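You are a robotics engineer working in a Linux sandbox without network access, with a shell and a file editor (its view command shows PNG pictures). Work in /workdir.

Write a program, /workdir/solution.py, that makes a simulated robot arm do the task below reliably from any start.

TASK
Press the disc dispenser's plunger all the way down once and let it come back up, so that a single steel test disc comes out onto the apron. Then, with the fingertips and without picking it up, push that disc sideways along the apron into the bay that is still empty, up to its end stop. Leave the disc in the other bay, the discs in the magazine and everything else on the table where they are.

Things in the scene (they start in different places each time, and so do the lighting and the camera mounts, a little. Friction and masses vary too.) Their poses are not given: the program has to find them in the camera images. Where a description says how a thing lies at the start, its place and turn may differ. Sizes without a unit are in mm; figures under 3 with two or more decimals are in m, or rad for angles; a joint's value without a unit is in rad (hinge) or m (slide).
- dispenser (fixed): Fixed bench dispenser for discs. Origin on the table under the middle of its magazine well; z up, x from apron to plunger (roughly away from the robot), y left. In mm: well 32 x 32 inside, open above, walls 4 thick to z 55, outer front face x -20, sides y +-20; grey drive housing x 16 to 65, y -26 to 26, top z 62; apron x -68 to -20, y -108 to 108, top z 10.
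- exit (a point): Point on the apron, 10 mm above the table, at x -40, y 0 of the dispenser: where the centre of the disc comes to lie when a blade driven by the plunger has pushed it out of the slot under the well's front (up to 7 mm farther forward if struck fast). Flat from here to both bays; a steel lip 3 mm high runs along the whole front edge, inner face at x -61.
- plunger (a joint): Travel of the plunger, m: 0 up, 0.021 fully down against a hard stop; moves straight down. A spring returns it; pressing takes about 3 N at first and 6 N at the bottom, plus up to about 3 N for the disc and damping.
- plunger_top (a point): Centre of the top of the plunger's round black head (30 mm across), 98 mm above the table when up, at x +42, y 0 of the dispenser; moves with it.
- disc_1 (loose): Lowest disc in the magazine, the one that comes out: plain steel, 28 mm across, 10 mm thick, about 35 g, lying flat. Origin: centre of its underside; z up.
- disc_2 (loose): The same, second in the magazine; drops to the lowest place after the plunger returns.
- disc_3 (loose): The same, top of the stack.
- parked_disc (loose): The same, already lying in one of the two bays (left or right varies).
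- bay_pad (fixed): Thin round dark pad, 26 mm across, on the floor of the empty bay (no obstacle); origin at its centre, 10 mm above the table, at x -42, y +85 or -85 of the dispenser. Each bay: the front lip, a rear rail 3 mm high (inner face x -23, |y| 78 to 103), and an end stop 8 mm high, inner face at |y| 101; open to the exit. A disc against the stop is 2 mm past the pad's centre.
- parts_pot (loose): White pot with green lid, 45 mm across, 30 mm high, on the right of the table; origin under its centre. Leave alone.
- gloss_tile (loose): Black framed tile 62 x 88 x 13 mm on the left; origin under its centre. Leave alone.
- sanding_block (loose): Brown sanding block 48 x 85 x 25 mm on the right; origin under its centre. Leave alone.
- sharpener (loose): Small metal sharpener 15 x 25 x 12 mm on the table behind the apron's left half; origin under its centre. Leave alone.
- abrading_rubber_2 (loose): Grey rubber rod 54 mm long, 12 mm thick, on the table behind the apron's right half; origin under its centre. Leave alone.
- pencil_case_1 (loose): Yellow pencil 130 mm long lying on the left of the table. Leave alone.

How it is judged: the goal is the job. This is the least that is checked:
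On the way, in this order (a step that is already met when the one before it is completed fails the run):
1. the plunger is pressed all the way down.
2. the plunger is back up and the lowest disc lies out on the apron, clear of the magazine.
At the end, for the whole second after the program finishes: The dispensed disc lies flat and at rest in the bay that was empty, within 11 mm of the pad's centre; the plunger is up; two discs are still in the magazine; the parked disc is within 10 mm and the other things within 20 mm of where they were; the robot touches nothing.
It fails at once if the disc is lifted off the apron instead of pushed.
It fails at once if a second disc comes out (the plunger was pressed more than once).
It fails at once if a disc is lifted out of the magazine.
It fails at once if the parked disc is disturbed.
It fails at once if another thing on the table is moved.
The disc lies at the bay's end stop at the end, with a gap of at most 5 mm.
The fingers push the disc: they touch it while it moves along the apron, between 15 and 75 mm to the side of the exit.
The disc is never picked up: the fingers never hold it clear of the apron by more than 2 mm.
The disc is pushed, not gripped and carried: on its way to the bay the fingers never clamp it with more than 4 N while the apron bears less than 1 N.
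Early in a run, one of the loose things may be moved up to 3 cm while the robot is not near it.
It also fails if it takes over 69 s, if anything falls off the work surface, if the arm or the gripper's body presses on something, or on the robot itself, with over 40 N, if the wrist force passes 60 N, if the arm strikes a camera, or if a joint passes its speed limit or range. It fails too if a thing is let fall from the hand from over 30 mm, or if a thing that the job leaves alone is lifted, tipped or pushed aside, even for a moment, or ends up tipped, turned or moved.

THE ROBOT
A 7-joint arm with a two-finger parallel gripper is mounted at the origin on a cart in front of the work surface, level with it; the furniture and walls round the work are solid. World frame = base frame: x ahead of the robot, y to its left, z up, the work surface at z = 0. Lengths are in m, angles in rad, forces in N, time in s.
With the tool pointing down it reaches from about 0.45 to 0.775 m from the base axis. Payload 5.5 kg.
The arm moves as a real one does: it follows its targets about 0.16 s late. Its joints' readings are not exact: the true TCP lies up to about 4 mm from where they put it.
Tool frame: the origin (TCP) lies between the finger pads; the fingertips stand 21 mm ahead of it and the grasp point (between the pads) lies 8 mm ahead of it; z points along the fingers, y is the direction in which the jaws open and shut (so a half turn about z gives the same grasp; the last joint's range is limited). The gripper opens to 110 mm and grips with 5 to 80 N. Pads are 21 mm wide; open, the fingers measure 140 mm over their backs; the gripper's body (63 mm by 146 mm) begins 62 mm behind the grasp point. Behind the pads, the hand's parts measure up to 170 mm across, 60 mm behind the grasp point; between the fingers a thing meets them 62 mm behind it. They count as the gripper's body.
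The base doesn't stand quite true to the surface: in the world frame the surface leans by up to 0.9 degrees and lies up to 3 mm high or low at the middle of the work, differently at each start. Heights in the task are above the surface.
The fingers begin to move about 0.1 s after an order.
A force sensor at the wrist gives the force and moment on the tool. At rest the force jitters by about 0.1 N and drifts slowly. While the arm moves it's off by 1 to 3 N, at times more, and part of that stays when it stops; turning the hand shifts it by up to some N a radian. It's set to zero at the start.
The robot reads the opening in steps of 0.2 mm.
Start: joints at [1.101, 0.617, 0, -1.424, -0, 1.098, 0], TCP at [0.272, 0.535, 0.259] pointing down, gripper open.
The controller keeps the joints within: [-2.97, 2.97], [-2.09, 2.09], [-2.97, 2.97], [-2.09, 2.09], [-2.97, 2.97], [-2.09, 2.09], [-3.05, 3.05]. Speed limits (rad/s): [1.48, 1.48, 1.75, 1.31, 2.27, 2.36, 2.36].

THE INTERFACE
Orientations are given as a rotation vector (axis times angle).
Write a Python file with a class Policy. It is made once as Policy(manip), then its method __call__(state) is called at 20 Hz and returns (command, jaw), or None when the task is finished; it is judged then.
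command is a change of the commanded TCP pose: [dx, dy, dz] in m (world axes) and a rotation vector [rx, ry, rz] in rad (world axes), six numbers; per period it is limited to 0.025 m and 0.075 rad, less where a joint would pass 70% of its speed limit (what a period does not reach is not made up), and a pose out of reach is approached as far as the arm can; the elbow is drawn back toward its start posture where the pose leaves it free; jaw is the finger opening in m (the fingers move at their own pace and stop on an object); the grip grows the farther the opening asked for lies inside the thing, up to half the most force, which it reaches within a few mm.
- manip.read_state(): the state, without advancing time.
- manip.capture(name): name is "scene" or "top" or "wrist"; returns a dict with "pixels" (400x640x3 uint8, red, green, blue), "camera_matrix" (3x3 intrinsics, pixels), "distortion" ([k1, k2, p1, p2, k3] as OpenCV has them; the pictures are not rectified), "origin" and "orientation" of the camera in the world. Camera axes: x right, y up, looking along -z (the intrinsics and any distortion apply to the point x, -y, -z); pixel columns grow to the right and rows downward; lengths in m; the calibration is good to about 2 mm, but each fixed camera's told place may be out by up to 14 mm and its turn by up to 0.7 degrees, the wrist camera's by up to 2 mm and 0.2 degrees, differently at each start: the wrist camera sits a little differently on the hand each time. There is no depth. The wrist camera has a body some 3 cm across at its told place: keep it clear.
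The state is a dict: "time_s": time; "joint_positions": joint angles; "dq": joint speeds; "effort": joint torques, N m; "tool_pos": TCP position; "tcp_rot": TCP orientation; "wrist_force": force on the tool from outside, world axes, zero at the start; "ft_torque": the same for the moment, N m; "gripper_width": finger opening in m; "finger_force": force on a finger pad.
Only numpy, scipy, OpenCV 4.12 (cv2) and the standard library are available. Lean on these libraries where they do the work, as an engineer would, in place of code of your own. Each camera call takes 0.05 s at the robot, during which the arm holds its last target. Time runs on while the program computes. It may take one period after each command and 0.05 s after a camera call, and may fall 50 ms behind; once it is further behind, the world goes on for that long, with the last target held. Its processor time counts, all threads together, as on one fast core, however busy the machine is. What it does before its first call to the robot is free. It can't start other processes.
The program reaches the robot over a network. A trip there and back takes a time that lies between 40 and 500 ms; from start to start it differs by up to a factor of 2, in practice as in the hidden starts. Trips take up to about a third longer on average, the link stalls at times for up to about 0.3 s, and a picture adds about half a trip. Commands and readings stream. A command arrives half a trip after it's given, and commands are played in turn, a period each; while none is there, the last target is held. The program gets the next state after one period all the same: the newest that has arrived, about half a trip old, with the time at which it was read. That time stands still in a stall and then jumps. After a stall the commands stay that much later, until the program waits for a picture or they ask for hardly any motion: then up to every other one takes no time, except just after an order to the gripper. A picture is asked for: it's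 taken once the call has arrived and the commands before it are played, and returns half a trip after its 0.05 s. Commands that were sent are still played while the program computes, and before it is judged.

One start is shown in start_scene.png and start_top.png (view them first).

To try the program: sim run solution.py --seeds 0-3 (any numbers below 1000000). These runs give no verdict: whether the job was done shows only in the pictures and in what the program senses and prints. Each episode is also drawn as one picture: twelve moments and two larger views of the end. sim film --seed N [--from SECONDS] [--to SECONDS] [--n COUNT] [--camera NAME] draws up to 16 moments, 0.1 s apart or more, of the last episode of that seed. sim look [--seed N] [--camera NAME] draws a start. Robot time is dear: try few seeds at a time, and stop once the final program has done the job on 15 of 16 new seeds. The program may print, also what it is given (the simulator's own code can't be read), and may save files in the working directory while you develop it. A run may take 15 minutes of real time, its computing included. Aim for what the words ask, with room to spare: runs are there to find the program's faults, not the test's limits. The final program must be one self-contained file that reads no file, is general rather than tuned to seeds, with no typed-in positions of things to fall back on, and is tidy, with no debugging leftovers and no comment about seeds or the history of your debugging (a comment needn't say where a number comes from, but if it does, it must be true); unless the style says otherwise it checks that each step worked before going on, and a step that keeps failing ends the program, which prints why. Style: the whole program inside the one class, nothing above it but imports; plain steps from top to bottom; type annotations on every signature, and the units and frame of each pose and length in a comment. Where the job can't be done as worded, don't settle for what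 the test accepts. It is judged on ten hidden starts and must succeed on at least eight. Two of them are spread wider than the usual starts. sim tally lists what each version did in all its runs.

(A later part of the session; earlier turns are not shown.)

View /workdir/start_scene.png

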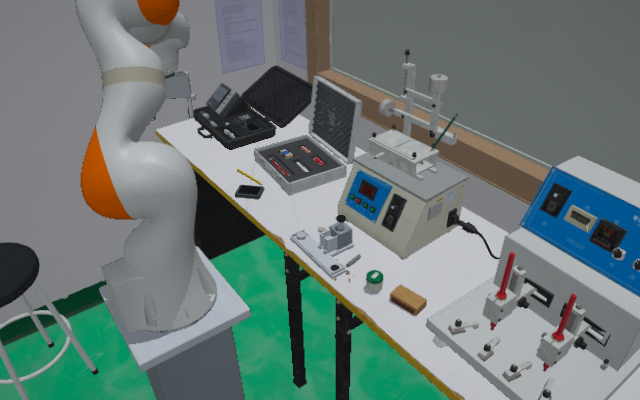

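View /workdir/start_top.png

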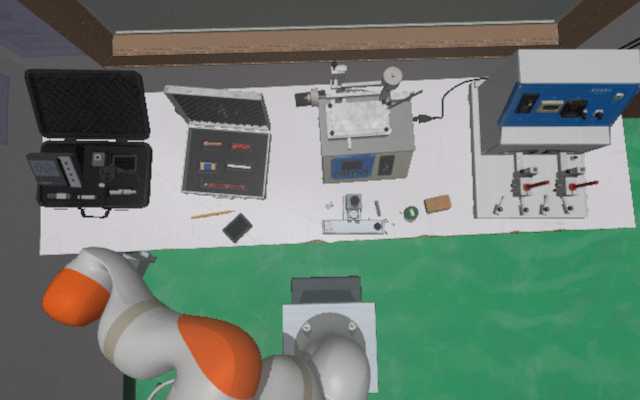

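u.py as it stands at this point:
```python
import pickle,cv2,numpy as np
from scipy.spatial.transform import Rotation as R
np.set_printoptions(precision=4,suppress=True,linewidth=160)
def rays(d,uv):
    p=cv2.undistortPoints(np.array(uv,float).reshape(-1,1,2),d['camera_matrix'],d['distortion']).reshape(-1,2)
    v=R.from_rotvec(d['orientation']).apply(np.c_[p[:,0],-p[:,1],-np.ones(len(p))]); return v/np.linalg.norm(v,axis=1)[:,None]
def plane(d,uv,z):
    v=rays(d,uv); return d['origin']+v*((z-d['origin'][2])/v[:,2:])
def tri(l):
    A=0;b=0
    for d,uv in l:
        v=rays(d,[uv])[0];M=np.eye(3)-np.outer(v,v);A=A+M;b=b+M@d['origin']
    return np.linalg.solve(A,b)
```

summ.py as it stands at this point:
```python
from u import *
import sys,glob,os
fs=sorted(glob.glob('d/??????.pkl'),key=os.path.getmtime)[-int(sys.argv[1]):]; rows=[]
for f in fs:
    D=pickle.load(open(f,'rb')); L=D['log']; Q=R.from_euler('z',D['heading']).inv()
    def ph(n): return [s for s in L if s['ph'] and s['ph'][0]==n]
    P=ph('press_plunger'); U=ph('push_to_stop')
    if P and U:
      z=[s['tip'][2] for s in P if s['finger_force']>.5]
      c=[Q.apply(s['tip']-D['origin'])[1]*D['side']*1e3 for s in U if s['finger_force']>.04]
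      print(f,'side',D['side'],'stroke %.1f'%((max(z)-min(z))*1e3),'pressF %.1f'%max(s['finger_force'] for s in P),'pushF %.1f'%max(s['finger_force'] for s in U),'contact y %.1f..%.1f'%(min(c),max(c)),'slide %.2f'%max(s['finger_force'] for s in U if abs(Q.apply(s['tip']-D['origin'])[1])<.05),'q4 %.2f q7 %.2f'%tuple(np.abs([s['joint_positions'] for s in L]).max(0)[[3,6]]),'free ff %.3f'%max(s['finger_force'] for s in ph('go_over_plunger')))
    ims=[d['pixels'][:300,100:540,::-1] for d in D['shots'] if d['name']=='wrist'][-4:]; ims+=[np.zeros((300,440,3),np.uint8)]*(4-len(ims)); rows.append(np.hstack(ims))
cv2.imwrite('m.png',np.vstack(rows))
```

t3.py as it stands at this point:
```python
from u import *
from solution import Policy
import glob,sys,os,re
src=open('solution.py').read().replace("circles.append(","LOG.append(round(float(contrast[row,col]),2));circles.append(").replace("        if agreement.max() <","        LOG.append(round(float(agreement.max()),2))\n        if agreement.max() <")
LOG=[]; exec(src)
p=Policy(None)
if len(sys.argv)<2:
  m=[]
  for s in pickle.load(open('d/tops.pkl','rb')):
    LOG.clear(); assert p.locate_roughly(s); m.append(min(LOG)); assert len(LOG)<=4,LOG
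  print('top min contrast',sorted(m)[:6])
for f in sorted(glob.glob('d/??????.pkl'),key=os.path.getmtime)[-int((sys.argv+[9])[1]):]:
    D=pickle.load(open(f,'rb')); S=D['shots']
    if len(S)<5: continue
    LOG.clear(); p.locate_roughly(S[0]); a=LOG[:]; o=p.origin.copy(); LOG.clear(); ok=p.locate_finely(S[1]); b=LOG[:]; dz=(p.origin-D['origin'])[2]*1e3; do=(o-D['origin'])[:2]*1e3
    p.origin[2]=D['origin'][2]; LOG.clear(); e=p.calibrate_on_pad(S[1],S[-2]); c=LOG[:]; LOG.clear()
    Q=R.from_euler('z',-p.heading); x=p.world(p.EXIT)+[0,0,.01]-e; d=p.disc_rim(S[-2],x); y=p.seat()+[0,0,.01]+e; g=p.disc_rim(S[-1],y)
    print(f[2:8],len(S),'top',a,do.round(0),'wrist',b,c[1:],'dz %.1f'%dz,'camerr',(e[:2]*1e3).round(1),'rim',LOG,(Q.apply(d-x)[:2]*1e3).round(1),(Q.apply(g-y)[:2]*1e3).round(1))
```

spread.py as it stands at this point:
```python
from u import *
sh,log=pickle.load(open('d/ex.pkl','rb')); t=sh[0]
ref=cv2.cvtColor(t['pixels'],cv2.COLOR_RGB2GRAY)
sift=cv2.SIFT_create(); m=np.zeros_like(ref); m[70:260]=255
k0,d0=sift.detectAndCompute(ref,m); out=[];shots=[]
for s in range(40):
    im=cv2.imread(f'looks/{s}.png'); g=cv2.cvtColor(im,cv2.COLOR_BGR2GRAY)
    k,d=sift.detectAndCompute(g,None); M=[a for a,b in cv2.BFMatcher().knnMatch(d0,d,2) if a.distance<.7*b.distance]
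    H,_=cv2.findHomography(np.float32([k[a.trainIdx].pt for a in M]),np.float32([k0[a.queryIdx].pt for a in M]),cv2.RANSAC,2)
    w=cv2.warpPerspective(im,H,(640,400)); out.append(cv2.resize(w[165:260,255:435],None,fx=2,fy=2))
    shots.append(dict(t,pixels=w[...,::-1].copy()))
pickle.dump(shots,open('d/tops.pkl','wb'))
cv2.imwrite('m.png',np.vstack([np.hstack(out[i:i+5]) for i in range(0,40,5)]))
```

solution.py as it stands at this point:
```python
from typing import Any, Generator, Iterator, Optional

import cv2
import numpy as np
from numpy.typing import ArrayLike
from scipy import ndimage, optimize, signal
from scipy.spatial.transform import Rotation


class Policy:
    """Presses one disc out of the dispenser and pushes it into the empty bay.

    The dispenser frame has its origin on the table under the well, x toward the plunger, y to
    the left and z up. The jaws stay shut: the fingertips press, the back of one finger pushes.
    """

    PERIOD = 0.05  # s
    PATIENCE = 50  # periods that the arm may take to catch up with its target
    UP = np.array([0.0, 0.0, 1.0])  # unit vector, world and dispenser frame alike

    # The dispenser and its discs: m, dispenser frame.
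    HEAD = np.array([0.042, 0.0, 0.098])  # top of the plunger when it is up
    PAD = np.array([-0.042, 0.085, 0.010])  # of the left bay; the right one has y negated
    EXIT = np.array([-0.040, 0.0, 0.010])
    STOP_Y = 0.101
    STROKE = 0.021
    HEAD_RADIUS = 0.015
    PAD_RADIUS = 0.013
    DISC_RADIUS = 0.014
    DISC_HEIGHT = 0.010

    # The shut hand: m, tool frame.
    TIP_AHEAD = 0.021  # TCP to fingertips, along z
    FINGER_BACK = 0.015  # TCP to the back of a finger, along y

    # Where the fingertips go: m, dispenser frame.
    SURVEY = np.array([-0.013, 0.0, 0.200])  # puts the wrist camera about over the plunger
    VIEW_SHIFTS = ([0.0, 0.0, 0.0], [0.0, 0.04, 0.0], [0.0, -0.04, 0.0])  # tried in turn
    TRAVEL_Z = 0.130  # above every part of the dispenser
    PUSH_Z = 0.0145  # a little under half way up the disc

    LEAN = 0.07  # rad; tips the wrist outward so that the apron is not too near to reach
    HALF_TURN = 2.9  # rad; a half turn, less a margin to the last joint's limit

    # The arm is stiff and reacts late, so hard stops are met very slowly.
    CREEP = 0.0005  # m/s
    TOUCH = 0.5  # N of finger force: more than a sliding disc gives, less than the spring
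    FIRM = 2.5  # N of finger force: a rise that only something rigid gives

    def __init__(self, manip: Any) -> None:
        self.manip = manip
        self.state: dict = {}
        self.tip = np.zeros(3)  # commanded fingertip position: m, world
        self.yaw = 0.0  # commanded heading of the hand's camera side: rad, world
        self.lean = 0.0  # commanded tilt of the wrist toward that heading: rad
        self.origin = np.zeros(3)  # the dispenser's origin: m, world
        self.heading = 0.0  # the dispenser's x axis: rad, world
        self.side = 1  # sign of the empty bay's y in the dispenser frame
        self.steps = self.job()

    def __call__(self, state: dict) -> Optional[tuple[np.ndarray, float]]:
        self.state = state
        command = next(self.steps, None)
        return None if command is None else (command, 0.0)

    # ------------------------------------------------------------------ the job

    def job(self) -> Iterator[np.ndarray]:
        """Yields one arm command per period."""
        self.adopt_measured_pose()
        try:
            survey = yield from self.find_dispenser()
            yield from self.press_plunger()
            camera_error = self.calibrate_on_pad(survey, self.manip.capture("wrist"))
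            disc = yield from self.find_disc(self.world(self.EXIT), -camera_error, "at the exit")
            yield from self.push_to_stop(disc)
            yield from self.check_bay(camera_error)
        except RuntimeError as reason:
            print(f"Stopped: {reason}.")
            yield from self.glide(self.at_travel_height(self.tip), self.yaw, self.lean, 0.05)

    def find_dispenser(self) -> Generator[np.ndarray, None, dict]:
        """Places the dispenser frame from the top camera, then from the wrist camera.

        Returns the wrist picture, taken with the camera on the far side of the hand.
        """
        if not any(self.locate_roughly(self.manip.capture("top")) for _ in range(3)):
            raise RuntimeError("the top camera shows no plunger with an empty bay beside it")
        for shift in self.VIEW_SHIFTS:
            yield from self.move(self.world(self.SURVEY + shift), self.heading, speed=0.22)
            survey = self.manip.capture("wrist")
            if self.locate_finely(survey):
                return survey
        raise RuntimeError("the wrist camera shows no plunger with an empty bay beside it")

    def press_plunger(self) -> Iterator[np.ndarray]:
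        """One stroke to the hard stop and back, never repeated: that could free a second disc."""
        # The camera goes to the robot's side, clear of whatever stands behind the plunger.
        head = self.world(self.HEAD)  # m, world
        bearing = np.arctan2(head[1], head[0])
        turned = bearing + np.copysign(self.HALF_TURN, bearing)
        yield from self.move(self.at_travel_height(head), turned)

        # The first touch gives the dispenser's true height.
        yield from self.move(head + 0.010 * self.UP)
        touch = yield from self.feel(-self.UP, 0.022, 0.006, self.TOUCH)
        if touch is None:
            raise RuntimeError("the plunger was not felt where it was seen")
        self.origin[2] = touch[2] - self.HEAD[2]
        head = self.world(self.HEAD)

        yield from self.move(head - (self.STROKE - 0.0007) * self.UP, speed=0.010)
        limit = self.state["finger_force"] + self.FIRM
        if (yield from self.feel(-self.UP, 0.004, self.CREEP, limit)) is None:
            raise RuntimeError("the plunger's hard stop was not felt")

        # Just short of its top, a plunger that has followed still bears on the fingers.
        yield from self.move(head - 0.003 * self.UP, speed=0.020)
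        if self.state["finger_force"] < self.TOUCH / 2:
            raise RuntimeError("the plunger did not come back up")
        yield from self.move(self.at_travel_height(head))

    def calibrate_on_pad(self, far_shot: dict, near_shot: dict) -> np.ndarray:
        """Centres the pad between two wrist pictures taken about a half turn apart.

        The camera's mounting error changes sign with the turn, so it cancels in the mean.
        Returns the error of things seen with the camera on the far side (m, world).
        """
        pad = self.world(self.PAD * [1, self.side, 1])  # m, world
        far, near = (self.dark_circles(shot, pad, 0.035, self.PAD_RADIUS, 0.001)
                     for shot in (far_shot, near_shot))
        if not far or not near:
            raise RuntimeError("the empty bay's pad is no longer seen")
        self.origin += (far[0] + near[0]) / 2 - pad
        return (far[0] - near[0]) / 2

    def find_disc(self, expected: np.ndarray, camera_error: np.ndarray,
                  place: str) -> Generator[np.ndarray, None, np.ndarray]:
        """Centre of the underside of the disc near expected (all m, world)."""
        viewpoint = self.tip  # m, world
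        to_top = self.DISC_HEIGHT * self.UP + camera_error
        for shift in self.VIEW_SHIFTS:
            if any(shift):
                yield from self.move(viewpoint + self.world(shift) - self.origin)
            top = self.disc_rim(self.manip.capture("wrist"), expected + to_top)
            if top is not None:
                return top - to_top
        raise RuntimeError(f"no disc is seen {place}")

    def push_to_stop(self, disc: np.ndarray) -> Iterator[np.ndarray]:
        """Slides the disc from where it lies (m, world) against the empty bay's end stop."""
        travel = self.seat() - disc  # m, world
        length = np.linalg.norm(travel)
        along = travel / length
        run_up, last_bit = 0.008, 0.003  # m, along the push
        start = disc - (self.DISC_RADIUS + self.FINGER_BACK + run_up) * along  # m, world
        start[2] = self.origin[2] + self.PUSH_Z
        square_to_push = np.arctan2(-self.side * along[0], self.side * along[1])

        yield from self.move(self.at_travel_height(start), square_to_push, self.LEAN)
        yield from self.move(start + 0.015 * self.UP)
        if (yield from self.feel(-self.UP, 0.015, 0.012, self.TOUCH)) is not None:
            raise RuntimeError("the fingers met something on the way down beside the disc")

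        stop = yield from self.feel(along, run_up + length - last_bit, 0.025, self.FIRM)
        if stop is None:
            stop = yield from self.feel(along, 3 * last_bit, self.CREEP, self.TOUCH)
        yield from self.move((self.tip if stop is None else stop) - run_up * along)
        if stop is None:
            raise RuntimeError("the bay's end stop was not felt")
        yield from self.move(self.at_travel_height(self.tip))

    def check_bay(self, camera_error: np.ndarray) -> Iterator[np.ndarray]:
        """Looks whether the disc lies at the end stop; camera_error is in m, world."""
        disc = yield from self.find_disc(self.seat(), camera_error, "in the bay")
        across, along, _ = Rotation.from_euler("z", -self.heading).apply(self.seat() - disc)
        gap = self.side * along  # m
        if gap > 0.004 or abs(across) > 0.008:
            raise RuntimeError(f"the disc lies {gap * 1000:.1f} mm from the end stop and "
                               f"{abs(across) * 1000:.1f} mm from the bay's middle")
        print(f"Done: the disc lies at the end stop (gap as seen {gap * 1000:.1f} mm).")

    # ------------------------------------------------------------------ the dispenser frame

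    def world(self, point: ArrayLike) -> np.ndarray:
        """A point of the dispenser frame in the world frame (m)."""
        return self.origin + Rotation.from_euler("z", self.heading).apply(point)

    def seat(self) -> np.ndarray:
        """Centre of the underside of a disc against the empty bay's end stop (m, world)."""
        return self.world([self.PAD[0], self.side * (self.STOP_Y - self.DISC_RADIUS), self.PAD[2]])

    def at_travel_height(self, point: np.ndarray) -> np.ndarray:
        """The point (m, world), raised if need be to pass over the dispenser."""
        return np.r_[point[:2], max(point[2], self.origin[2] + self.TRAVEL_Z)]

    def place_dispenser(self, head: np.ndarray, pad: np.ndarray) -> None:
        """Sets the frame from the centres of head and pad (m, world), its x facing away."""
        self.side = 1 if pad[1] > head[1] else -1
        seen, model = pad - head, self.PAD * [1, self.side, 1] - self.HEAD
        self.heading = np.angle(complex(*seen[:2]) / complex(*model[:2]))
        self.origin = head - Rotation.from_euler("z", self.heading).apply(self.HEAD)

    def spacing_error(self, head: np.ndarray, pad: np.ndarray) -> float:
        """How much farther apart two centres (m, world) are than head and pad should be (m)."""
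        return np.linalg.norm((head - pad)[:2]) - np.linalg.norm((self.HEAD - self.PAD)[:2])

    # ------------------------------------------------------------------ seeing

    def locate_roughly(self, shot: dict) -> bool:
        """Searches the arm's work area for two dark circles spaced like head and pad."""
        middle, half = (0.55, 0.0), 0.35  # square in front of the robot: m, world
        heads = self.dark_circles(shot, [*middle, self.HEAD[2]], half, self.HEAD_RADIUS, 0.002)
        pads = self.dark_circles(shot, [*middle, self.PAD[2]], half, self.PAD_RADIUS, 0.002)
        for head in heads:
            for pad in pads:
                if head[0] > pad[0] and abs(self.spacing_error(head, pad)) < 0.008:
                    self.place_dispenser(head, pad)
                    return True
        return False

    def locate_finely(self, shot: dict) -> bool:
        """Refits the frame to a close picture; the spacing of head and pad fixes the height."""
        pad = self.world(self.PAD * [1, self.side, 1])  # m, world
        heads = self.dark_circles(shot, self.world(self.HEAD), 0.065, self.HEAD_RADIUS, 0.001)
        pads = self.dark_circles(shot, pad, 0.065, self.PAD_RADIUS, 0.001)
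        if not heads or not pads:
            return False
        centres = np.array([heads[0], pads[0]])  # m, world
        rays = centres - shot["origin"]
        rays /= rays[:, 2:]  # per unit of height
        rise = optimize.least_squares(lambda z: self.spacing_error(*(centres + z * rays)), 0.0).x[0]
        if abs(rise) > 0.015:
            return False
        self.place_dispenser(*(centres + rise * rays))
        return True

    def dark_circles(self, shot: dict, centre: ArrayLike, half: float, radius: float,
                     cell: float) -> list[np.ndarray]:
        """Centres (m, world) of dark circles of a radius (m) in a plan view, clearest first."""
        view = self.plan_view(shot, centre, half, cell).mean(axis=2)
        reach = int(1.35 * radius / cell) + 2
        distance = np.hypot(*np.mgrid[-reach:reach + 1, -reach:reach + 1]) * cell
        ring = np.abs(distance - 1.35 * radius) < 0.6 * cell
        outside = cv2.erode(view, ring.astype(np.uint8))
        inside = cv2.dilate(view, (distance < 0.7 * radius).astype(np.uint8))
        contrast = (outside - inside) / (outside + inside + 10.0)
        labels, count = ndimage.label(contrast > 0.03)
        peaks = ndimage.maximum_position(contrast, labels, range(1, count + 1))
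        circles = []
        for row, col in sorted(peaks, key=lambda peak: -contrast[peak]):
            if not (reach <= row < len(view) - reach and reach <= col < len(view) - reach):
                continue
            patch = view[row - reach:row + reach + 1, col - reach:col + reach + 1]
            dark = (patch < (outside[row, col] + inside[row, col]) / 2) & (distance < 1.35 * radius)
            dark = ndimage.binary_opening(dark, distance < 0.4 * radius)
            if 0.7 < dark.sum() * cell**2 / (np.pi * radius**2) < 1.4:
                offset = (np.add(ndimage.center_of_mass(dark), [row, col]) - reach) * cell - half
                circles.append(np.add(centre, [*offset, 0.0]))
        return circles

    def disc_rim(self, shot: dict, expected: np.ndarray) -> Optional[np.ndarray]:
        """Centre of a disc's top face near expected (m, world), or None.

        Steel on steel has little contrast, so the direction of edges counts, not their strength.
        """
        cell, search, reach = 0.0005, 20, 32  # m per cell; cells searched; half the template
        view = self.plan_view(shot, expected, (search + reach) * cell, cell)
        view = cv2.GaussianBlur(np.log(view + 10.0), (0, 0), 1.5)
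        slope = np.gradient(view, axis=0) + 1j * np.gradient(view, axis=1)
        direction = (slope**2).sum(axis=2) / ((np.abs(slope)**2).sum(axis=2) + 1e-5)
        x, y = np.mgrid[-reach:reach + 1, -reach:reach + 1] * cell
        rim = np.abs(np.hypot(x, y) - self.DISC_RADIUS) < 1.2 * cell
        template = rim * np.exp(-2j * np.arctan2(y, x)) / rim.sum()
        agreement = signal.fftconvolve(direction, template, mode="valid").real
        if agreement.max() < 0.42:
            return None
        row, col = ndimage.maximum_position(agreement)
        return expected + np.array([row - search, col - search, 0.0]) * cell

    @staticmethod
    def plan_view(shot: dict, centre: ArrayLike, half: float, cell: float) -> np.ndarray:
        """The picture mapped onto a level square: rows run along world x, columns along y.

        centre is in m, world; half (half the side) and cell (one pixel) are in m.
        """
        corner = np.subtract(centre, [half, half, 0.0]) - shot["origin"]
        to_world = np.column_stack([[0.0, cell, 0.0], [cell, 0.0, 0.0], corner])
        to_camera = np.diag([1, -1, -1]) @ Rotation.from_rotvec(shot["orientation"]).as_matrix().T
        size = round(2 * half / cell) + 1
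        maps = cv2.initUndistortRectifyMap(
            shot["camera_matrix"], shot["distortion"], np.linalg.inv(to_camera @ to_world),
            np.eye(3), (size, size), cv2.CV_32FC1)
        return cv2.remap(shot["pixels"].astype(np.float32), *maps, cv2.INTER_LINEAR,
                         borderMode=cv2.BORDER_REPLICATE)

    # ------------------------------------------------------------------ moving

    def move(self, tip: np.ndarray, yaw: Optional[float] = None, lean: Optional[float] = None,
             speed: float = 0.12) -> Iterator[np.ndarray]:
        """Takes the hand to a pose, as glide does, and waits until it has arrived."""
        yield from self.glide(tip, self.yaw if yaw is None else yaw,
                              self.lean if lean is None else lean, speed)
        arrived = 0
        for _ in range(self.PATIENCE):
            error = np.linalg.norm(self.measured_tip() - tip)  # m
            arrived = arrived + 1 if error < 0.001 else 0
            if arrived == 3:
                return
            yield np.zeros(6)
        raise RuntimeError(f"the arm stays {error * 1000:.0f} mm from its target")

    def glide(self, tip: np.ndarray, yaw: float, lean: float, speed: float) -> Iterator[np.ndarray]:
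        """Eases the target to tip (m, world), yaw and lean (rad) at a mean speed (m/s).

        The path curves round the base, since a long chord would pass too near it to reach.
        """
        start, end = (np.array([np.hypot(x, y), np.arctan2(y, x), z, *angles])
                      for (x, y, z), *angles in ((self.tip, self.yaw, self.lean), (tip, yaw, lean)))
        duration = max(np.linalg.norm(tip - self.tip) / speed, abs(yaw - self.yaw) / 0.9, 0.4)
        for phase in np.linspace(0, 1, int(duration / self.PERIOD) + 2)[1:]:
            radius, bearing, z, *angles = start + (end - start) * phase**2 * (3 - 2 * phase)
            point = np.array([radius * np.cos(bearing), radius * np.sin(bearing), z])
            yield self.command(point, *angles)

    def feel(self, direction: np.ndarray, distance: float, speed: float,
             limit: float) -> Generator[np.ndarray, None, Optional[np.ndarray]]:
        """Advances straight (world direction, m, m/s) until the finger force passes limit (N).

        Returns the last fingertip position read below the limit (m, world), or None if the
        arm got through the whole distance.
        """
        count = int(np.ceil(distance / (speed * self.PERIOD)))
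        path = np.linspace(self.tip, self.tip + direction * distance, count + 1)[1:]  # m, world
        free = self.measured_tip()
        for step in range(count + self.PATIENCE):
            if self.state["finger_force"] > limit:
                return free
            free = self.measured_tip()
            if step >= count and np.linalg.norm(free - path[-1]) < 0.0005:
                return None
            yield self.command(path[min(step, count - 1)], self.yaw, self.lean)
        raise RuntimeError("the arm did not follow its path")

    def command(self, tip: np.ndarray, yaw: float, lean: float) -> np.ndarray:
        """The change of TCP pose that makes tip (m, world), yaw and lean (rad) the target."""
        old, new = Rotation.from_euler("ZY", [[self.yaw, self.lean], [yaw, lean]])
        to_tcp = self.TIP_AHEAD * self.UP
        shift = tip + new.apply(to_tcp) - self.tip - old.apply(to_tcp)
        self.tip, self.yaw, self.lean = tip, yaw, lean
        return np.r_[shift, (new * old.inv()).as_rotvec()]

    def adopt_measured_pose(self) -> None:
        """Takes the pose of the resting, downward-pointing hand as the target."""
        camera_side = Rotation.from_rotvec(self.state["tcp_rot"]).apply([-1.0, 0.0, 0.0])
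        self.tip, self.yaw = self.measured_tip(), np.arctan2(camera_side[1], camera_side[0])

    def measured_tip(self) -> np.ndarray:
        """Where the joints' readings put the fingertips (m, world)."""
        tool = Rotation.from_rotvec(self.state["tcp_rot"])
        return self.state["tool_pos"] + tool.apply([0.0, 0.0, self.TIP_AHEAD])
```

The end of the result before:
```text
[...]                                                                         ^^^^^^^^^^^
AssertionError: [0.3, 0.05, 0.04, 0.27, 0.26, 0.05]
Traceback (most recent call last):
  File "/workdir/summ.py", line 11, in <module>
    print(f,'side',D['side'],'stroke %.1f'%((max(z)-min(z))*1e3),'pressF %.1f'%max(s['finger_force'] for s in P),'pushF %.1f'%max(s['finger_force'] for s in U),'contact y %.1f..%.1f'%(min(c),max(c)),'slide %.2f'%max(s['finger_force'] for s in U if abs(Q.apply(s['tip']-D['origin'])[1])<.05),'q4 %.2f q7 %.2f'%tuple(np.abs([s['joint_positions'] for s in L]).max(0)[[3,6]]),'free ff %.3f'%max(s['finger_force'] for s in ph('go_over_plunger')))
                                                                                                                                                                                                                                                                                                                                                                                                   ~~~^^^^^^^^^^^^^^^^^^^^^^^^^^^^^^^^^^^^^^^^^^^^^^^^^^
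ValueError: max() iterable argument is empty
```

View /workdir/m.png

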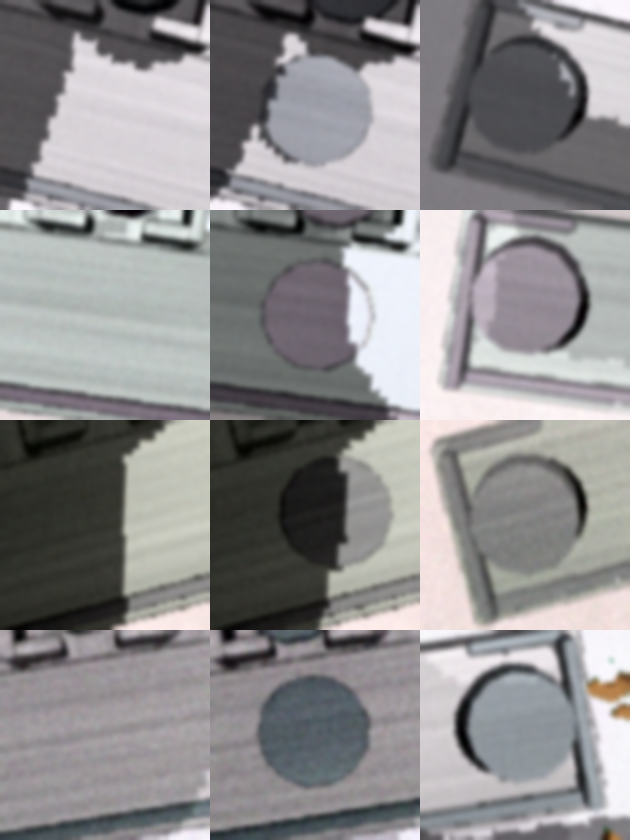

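```bash
cd /workdir; sed -i "s/,'free ff.*$/)/" summ.py; sed -i 's/; assert len(LOG)<=4,LOG/; print(p.origin[:2].round(3),round(np.degrees(p.heading)),p.side,end=" | ")/' t3.py; python3 t3.py | head -3;  python3 summ.py 4
cat > bay.py <<'E'
from u import *
from solution import Policy
import glob,sys,os
T=[]
for f in sorted(glob.glob('d/??????.pkl'),key=os.path.getmtime)[-int(sys.argv[1]):]:
    D=pickle.load(open(f,'rb')); p=Policy(None);p.origin=D['origin'];p.heading=D['heading'];p.side=D['side']
    v=p.plan_view(D['shots'][-1],p.seat()+[0,0,.009],.035,.00016)[::-1,::-1,::-1]
    v=cv2.normalize(v**.6,None,0,255,cv2.NORM_MINMAX).astype(np.uint8); cv2.putText(v,f[2:8],(5,20),0,.7,(0,0,255),2);T.append(v)
cv2.imwrite('b.png',np.vstack([np.hstack(T[i:i+4]) for i in range(0,len(T),4)]))
E
python3 bay.py 4
```

View /workdir/b.png

View /workdir/pics/film_12_4.png

```text
[ 0.489 -0.055] -18 -1 | [0.468 0.103] 14 1 | [ 0.47 -0.06] -15 1 | [ 0.446 -0.165] 3 -1 | [ 0.497 -0.018] -15 -1 | [0.468 0.09 ] -8 1 | [ 0.467 -0.036] -6 1 | [ 0.467 -0.045] -10 1 | [0.485 0.067] 9 -1 | [ 0.456 -0.083] 9 -1 | [ 0.497 -0.071] -12 1 | [ 0.474 -0.012] -17 1 | [0.483 0.063] -11 -1 | [0.477 0.022] -9 1 | [ 0.482 -0.145] 13 1 | [ 0.481 -0.013] -16 1 | [ 0.496 -0.04 ] 16 1 | [ 0.492 -0.196] -4 -1 | [ 0.476 -0.022] -15 1 | [0.495 0.07 ] -16 -1 | [ 0.481 -0.129] 1 -1 | [0.473 0.028] -15 1 | [0.476 0.025] 4 1 | [0.489 0.046] -14 1 | [ 0.481 -0.1  ] 0 -1 | [ 0.456 -0.147] -5 1 | [ 0.486 -0.052] 6 1 | [ 0.492 -0.061] -6 -1 | [0.475 0.004] -17 1 | [ 0.479 -0.027] -8 1 | [ 0.473 -0.071] 3 -1 | [ 0.476 -0.066] 0 -1 | [ 0.479 -0.033] -6 -1 | [ 0.462 -0.081] -8 -1 | [ 0.464 -0.067] 6 -1 | [0.483 0.057] 14 1 | [0.497 0.066] -6 -1 | [0.489 0.019] 6 -1 | [0.469 0.002] 3 -1 | [0.494 0.068] -7 1 | top min contrast [0.03, 0.03, 0.03, 0.03, 0.03, 0.04]
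8fa621 5 top [0.4, 0.49, 0.26, 0.07] [-7. 16.] wrist [0.23, 0.4] [0.41] dz -0.3 camerr [-2.1  2.1] rim [0.81, 0.74] [-1.1 -0.2] [ 0.7 -1.2]
2cdfc4 5 top [0.11, 0.26, 0.08] [13. 15.] wrist [0.35, 0.13, 0.61] [0.63] dz -0.5 camerr [0.3 0.5] rim [0.71, 0.79] [-1.7  0.6] [ 1.3 -1.2]
d/5a0026.pkl side 1 stroke 21.3 pressF 8.4 pushF 1.1 contact y -28.2..58.5 slide 0.07 q4 1.97 q7 2.87
d/45c34d.pkl side -1 stroke 21.0 pressF 9.3 pushF 1.4 contact y 58.6..58.9 slide 0.04 q4 1.95 q7 2.87
d/041a7d.pkl side -1 stroke 21.2 pressF 8.4 pushF 1.0 contact y 59.0..59.2 slide 0.02 q4 1.84 q7 2.87
d/809727.pkl side 1 stroke 21.3 pressF 8.9 pushF 1.2 contact y 58.4..58.6 slide 0.04 q4 2.00 q7 2.87
```

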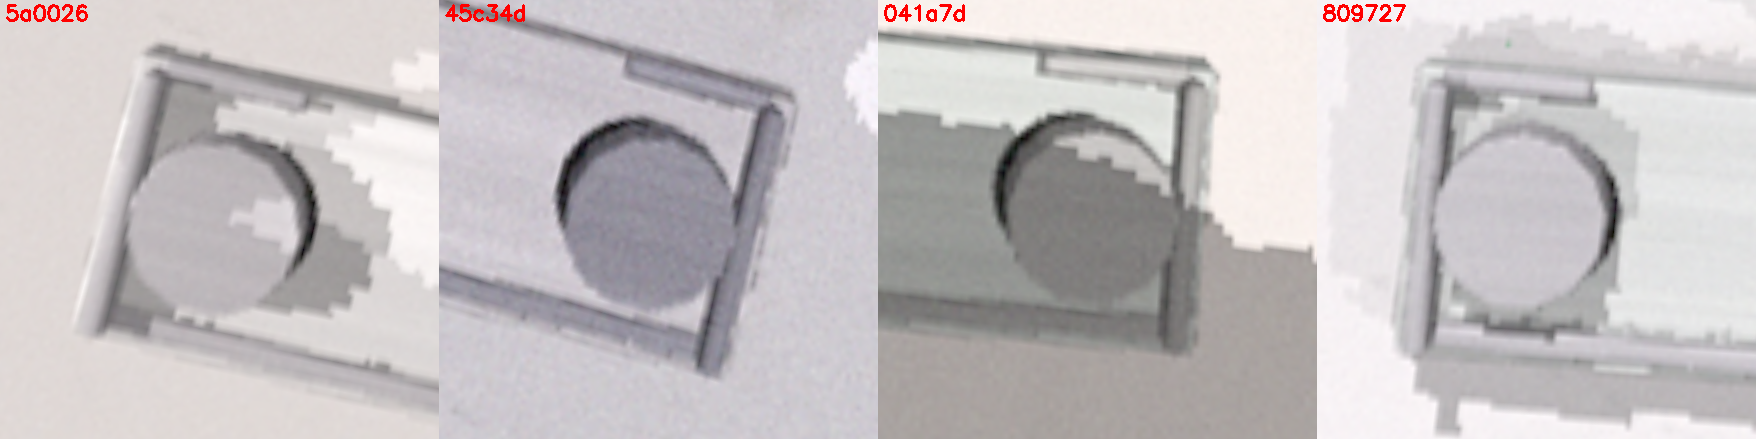

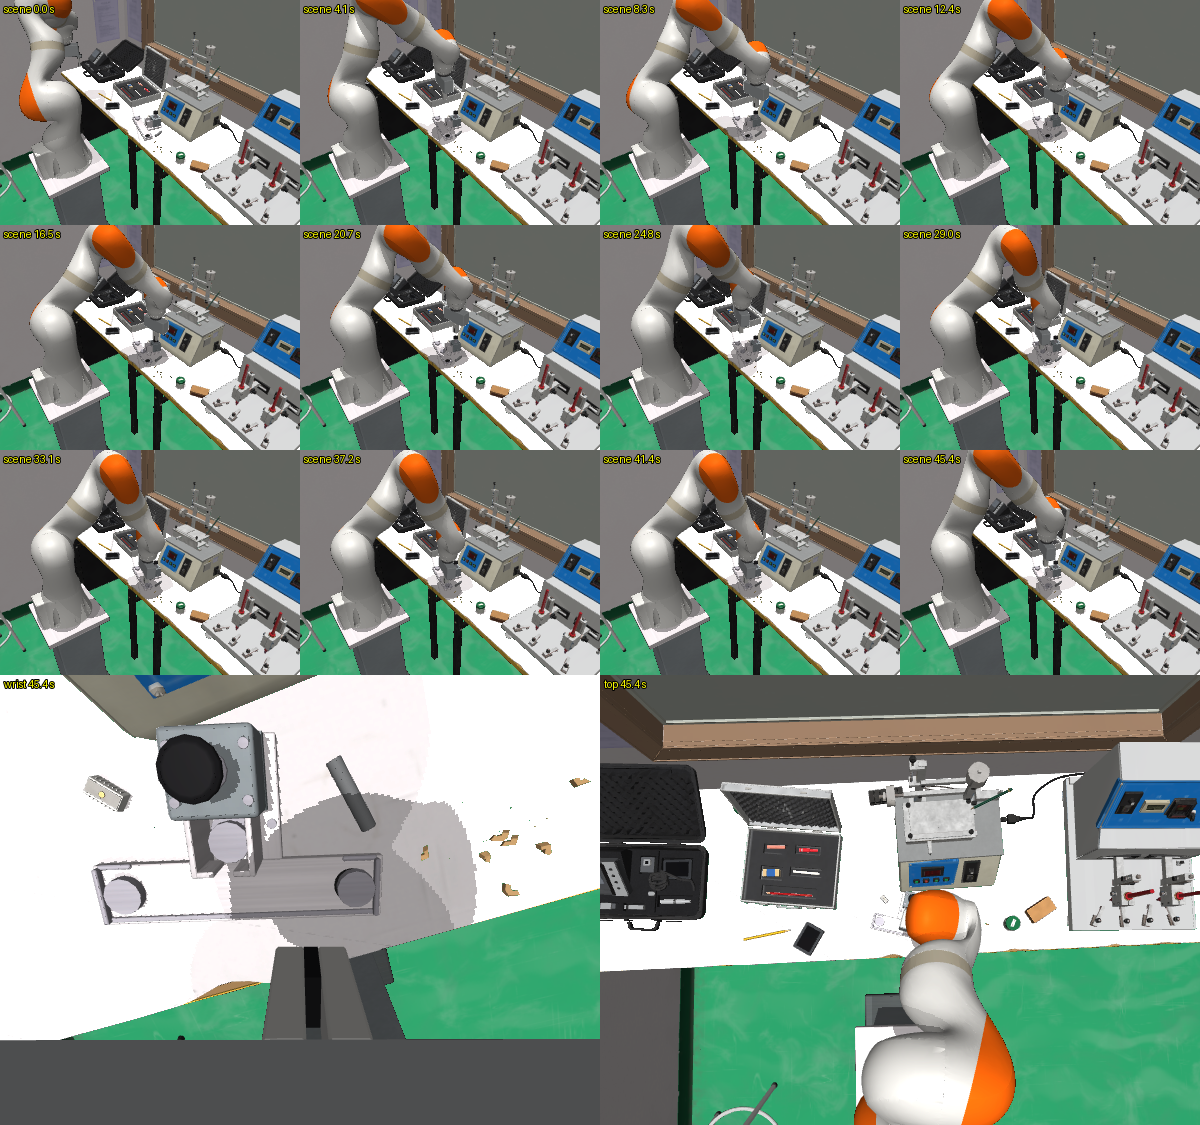

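```bash
cd /workdir; for s in $(seq 40 199); do f=$(sim look --seed $s --camera top | awk '{print $2}'); mv $f looks/$s.png; done; sed -i 's/for s in range(40)/for s in range(200)/' spread.py; python3 spread.py
cat > t4.py <<'E'
from u import *
src=open('solution.py').read().replace("circles.append(np.add(centre, [*offset, 0.0]))","circles.append(np.add(centre, [*offset, 0.0]));LOG[circles[-1].tobytes()]=contrast[row,col]").replace("                    self.place_dispenser(head, pad)\n                    return True","                    PAIRS.append((head,pad))")
LOG={};PAIRS=[];exec(src);p=Policy(None);rows=[]
for i,s in enumerate(pickle.load(open('d/tops.pkl','rb'))):
    PAIRS.clear();p.locate_roughly(s)
    if len(PAIRS)!=1: print(i,[(h,q,LOG[h.tobytes()],LOG[q.tobytes()]) for h,q in PAIRS])
    if PAIRS:
        h,q=PAIRS[0];p.place_dispenser(h,q);rows.append([i,*p.origin[:2],np.degrees(p.heading),LOG[h.tobytes()],LOG[q.tobytes()],p.spacing_error(h,q),min(np.hypot(*p.world([-.042,y*p.side,0])[:2]) for y in(-.037,0,.058))])
r=np.array(rows);print(r.min(0),r.max(0));print(r[r[:,4].argsort()[:6]]);print(r[r[:,7].argsort()[:4]])
E
python3 t4.py
```

```text
146 []
[  0.       0.4459  -0.2012 -18.1913   0.1049   0.1568  -0.003    0.4116] [199.       0.515    0.1395  16.793    0.5088   0.507    0.0036   0.4821]
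[[197.       0.4758   0.0411   1.4768   0.1049   0.2121  -0.0005   0.4357]
 [177.       0.4786   0.0107   0.9619   0.1085   0.302   -0.0004   0.4367]
 [183.       0.493    0.0507 -15.7343   0.1094   0.2231   0.0004   0.4434]
 [100.       0.4939  -0.0024 -16.955    0.1101   0.2478   0.0007   0.4437]
 [ 71.       0.4663  -0.0615   4.7517   0.1111   0.1984   0.001    0.4224]
 [102.       0.4715  -0.0188  -9.2637   0.1114   0.2384  -0.0005   0.4269]]
[[  9.       0.4556  -0.0827   9.3588   0.2331   0.3137   0.0019   0.4116]
 [132.       0.463   -0.0428  12.3544   0.3544   0.3591   0.0003   0.4143]
 [141.       0.463    0.0607 -11.6608   0.3201   0.3307   0.0004   0.4157]
 [176.       0.4652  -0.0271  12.7087   0.3671   0.393    0.0015   0.416 ]]
```

```bash
cd /workdir; cat > t5.py <<'E'
from u import *
src=open('solution.py').read().replace("            if 0.7 < dark","            if half>.3: print(radius,np.array([row,col])*cell-half+centre[:2],contrast[row,col].round(2),(dark.sum() * cell**2 / (np.pi * radius**2)).round(2))\n            if 0.7 < dark")
exec(src);p=Policy(None);s=pickle.load(open('d/tops.pkl','rb'))[146];p.locate_roughly(s)
cv2.imwrite('m.png',cv2.resize(cv2.imread('looks/146.png')[140:280,240:460],None,fx=6,fy=6,interpolation=cv2.INTER_CUBIC))
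E
python3 t5.py
```

View /workdir/m.png

```text
0.015 [ 0.506 -0.16 ] 0.06 0.7
0.013 [ 0.43  -0.066] 0.18 0.74
0.013 [ 0.51 -0.17] 0.09 1.06
```

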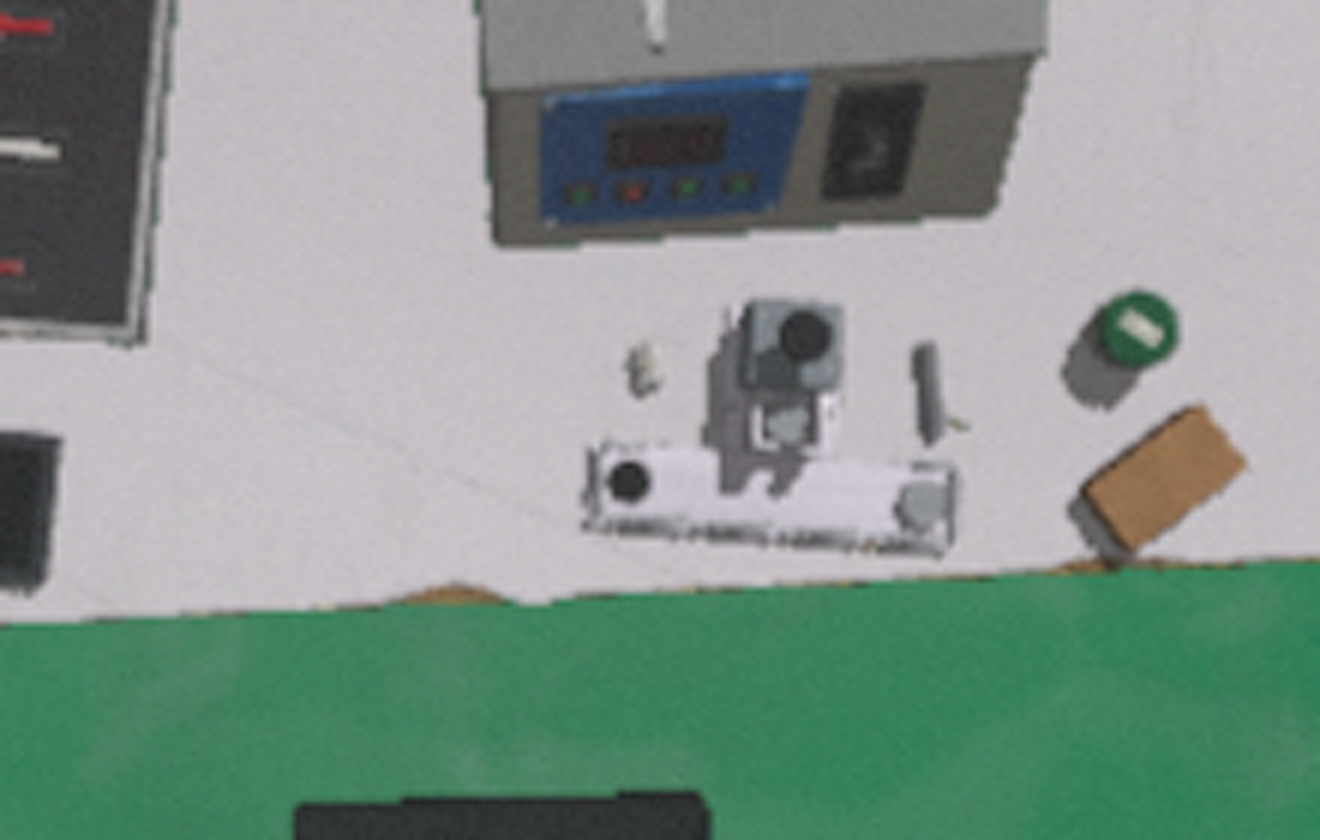

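```bash
cd /workdir; python3 - <<'E'
s=open('solution.py').read()
s=s.replace('''        inside = cv2.dilate(view, (distance < 0.7 * radius).astype(np.uint8))
''','''        core = distance < 0.8 * radius
        inside = cv2.filter2D(view, -1, core / core.sum())
''')
s=s.replace("contrast > 0.03","contrast > 0.04").replace("if 0.7 < dark.sum()","if 0.5 < dark.sum()")
s=s.replace('''        for head in heads:
            for pad in pads:
                if head[0] > pad[0] and abs(self.spacing_error(head, pad)) < 0.008:
                    self.place_dispenser(head, pad)
                    return True
        return False
''','''        pairs = [(i + j, head, pad) for i, head in enumerate(heads) for j, pad in enumerate(pads)
                 if head[0] > pad[0] and abs(self.spacing_error(head, pad)) < 0.008]
        if not pairs:
            return False
        _, head, pad = min(pairs, key=lambda pair: pair[0])  # the clearest pair
        self.place_dispenser(head, pad)
        return True
''')
open('solution.py','w').write(s)
t=open('t4.py').read().split('\n'); t[1]=t[1].split('.replace("                    self.place')[0]+'.replace("        if not pairs:","        PAIRS.extend(x[1:] for x in sorted(pairs,key=lambda x:x[0]))\\n        if not pairs:")'
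open('t4.py','w').write('\n'.join(t))
E
python3 t4.py; python3 t3.py 8
```

```text
134 [(array([ 0.54  , -0.0118,  0.098 ]), array([ 0.4702, -0.1114,  0.01  ]), np.float32(0.20858334), np.float32(0.22393306)), (array([ 0.6192, -0.1109,  0.098 ]), array([ 0.5489, -0.0137,  0.01  ]), np.float32(0.07442244), np.float32(0.10213575))]
[  0.       0.4462  -0.2011 -18.0104   0.1147   0.2239  -0.0031   0.4115] [199.       0.515    0.1394  16.6052   0.5421   0.585    0.0041   0.4821]
[[197.       0.4756   0.0412   1.4472   0.1147   0.2715  -0.0008   0.4355]
 [146.       0.463   -0.154   -6.4468   0.116    0.3112  -0.       0.4375]
 [ 71.       0.4663  -0.0614   4.6099   0.1184   0.2334   0.001    0.4224]
 [183.       0.4925   0.0511 -15.7404   0.1245   0.2905  -0.0004   0.4429]
 [100.       0.494   -0.0024 -17.0059   0.1375   0.2896   0.0008   0.4437]
 [ 97.       0.4667  -0.0535  16.6052   0.153    0.3421   0.0016   0.417 ]]
[[  9.       0.4556  -0.0827   9.4917   0.2737   0.4889   0.0014   0.4115]
 [132.       0.4635  -0.0424  12.08     0.4612   0.5112   0.0004   0.4149]
 [141.       0.4631   0.0605 -11.4981   0.3916   0.5157   0.0005   0.4159]
 [176.       0.4652  -0.0272  12.8226   0.4048   0.5127   0.0015   0.416 ]]
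8fa621 5 top [0.45, 0.44, 0.09, 0.52, 0.31, 0.28, 0.07] [-7. 16.] wrist [0.27, 0.48] [0.44] dz 3.3 camerr [-2.   2.2] rim [0.81, 0.74] [-0.6 -0.3] [ 1.2 -1.4]
2cdfc4 5 top [0.17, 0.16, 0.09, 0.33, 0.1, 0.06] [13. 15.] wrist [0.39, 0.71] [0.73] dz -0.4 camerr [0.3 0.5] rim [0.71, 0.79] [-1.7  0.6] [ 1.3 -1.2]
ec3805 5 top [0.43, 0.39, 0.06, 0.57, 0.17, 0.12, 0.09] [1. 1.] wrist [0.4, 0.72] [0.74] dz 3.2 camerr [0.9 0.2] rim [0.73, 0.87] [ 2.2 -1.2] [ 2.7 -1.6]
a0536e 5 top [0.28, 0.07, 0.51, 0.15] [15.  8.] wrist [0.19, 0.47, 0.09, 0.06, 0.05] [0.07, 0.05, 0.37] dz 6.5 camerr [-0.4  0.2] rim [0.93, 0.86] [0.1 0.5] [2.4 2.2]
5a0026 5 top [0.4, 0.13, 0.53, 0.32, 0.11, 0.07] [ 2. -6.] wrist [0.54, 0.63] [0.64] dz 0.1 camerr [-1.1  0.8] rim [0.77, 0.73] [1.  0.2] [-0.2  1. ]
45c34d 5 top [0.51, 0.42, 0.56, 0.31, 0.22] [-10.   7.] wrist [0.41, 0.58] [0.71] dz 3.1 camerr [-0.2  1.2] rim [0.89, 0.76] [ 0.9 -1.3] [2.  2.1]
041a7d 5 top [0.29, 0.09, 0.31, 0.19, 0.11, 0.09] [-15.  11.] wrist [0.56, 0.62] [0.72] dz -1.7 camerr [0.7 1.1] rim [0.93, 0.7] [0.5 0. ] [1.4 0.6]
809727 5 top [0.18, 0.11, 0.37, 0.18, 0.06] [-8. -2.] wrist [0.54, 0.56] [0.56] dz 2.5 camerr [-1.1  2.9] rim [0.72, 0.78] [-0.5  0.5] [ 1.7 -2.4]
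```

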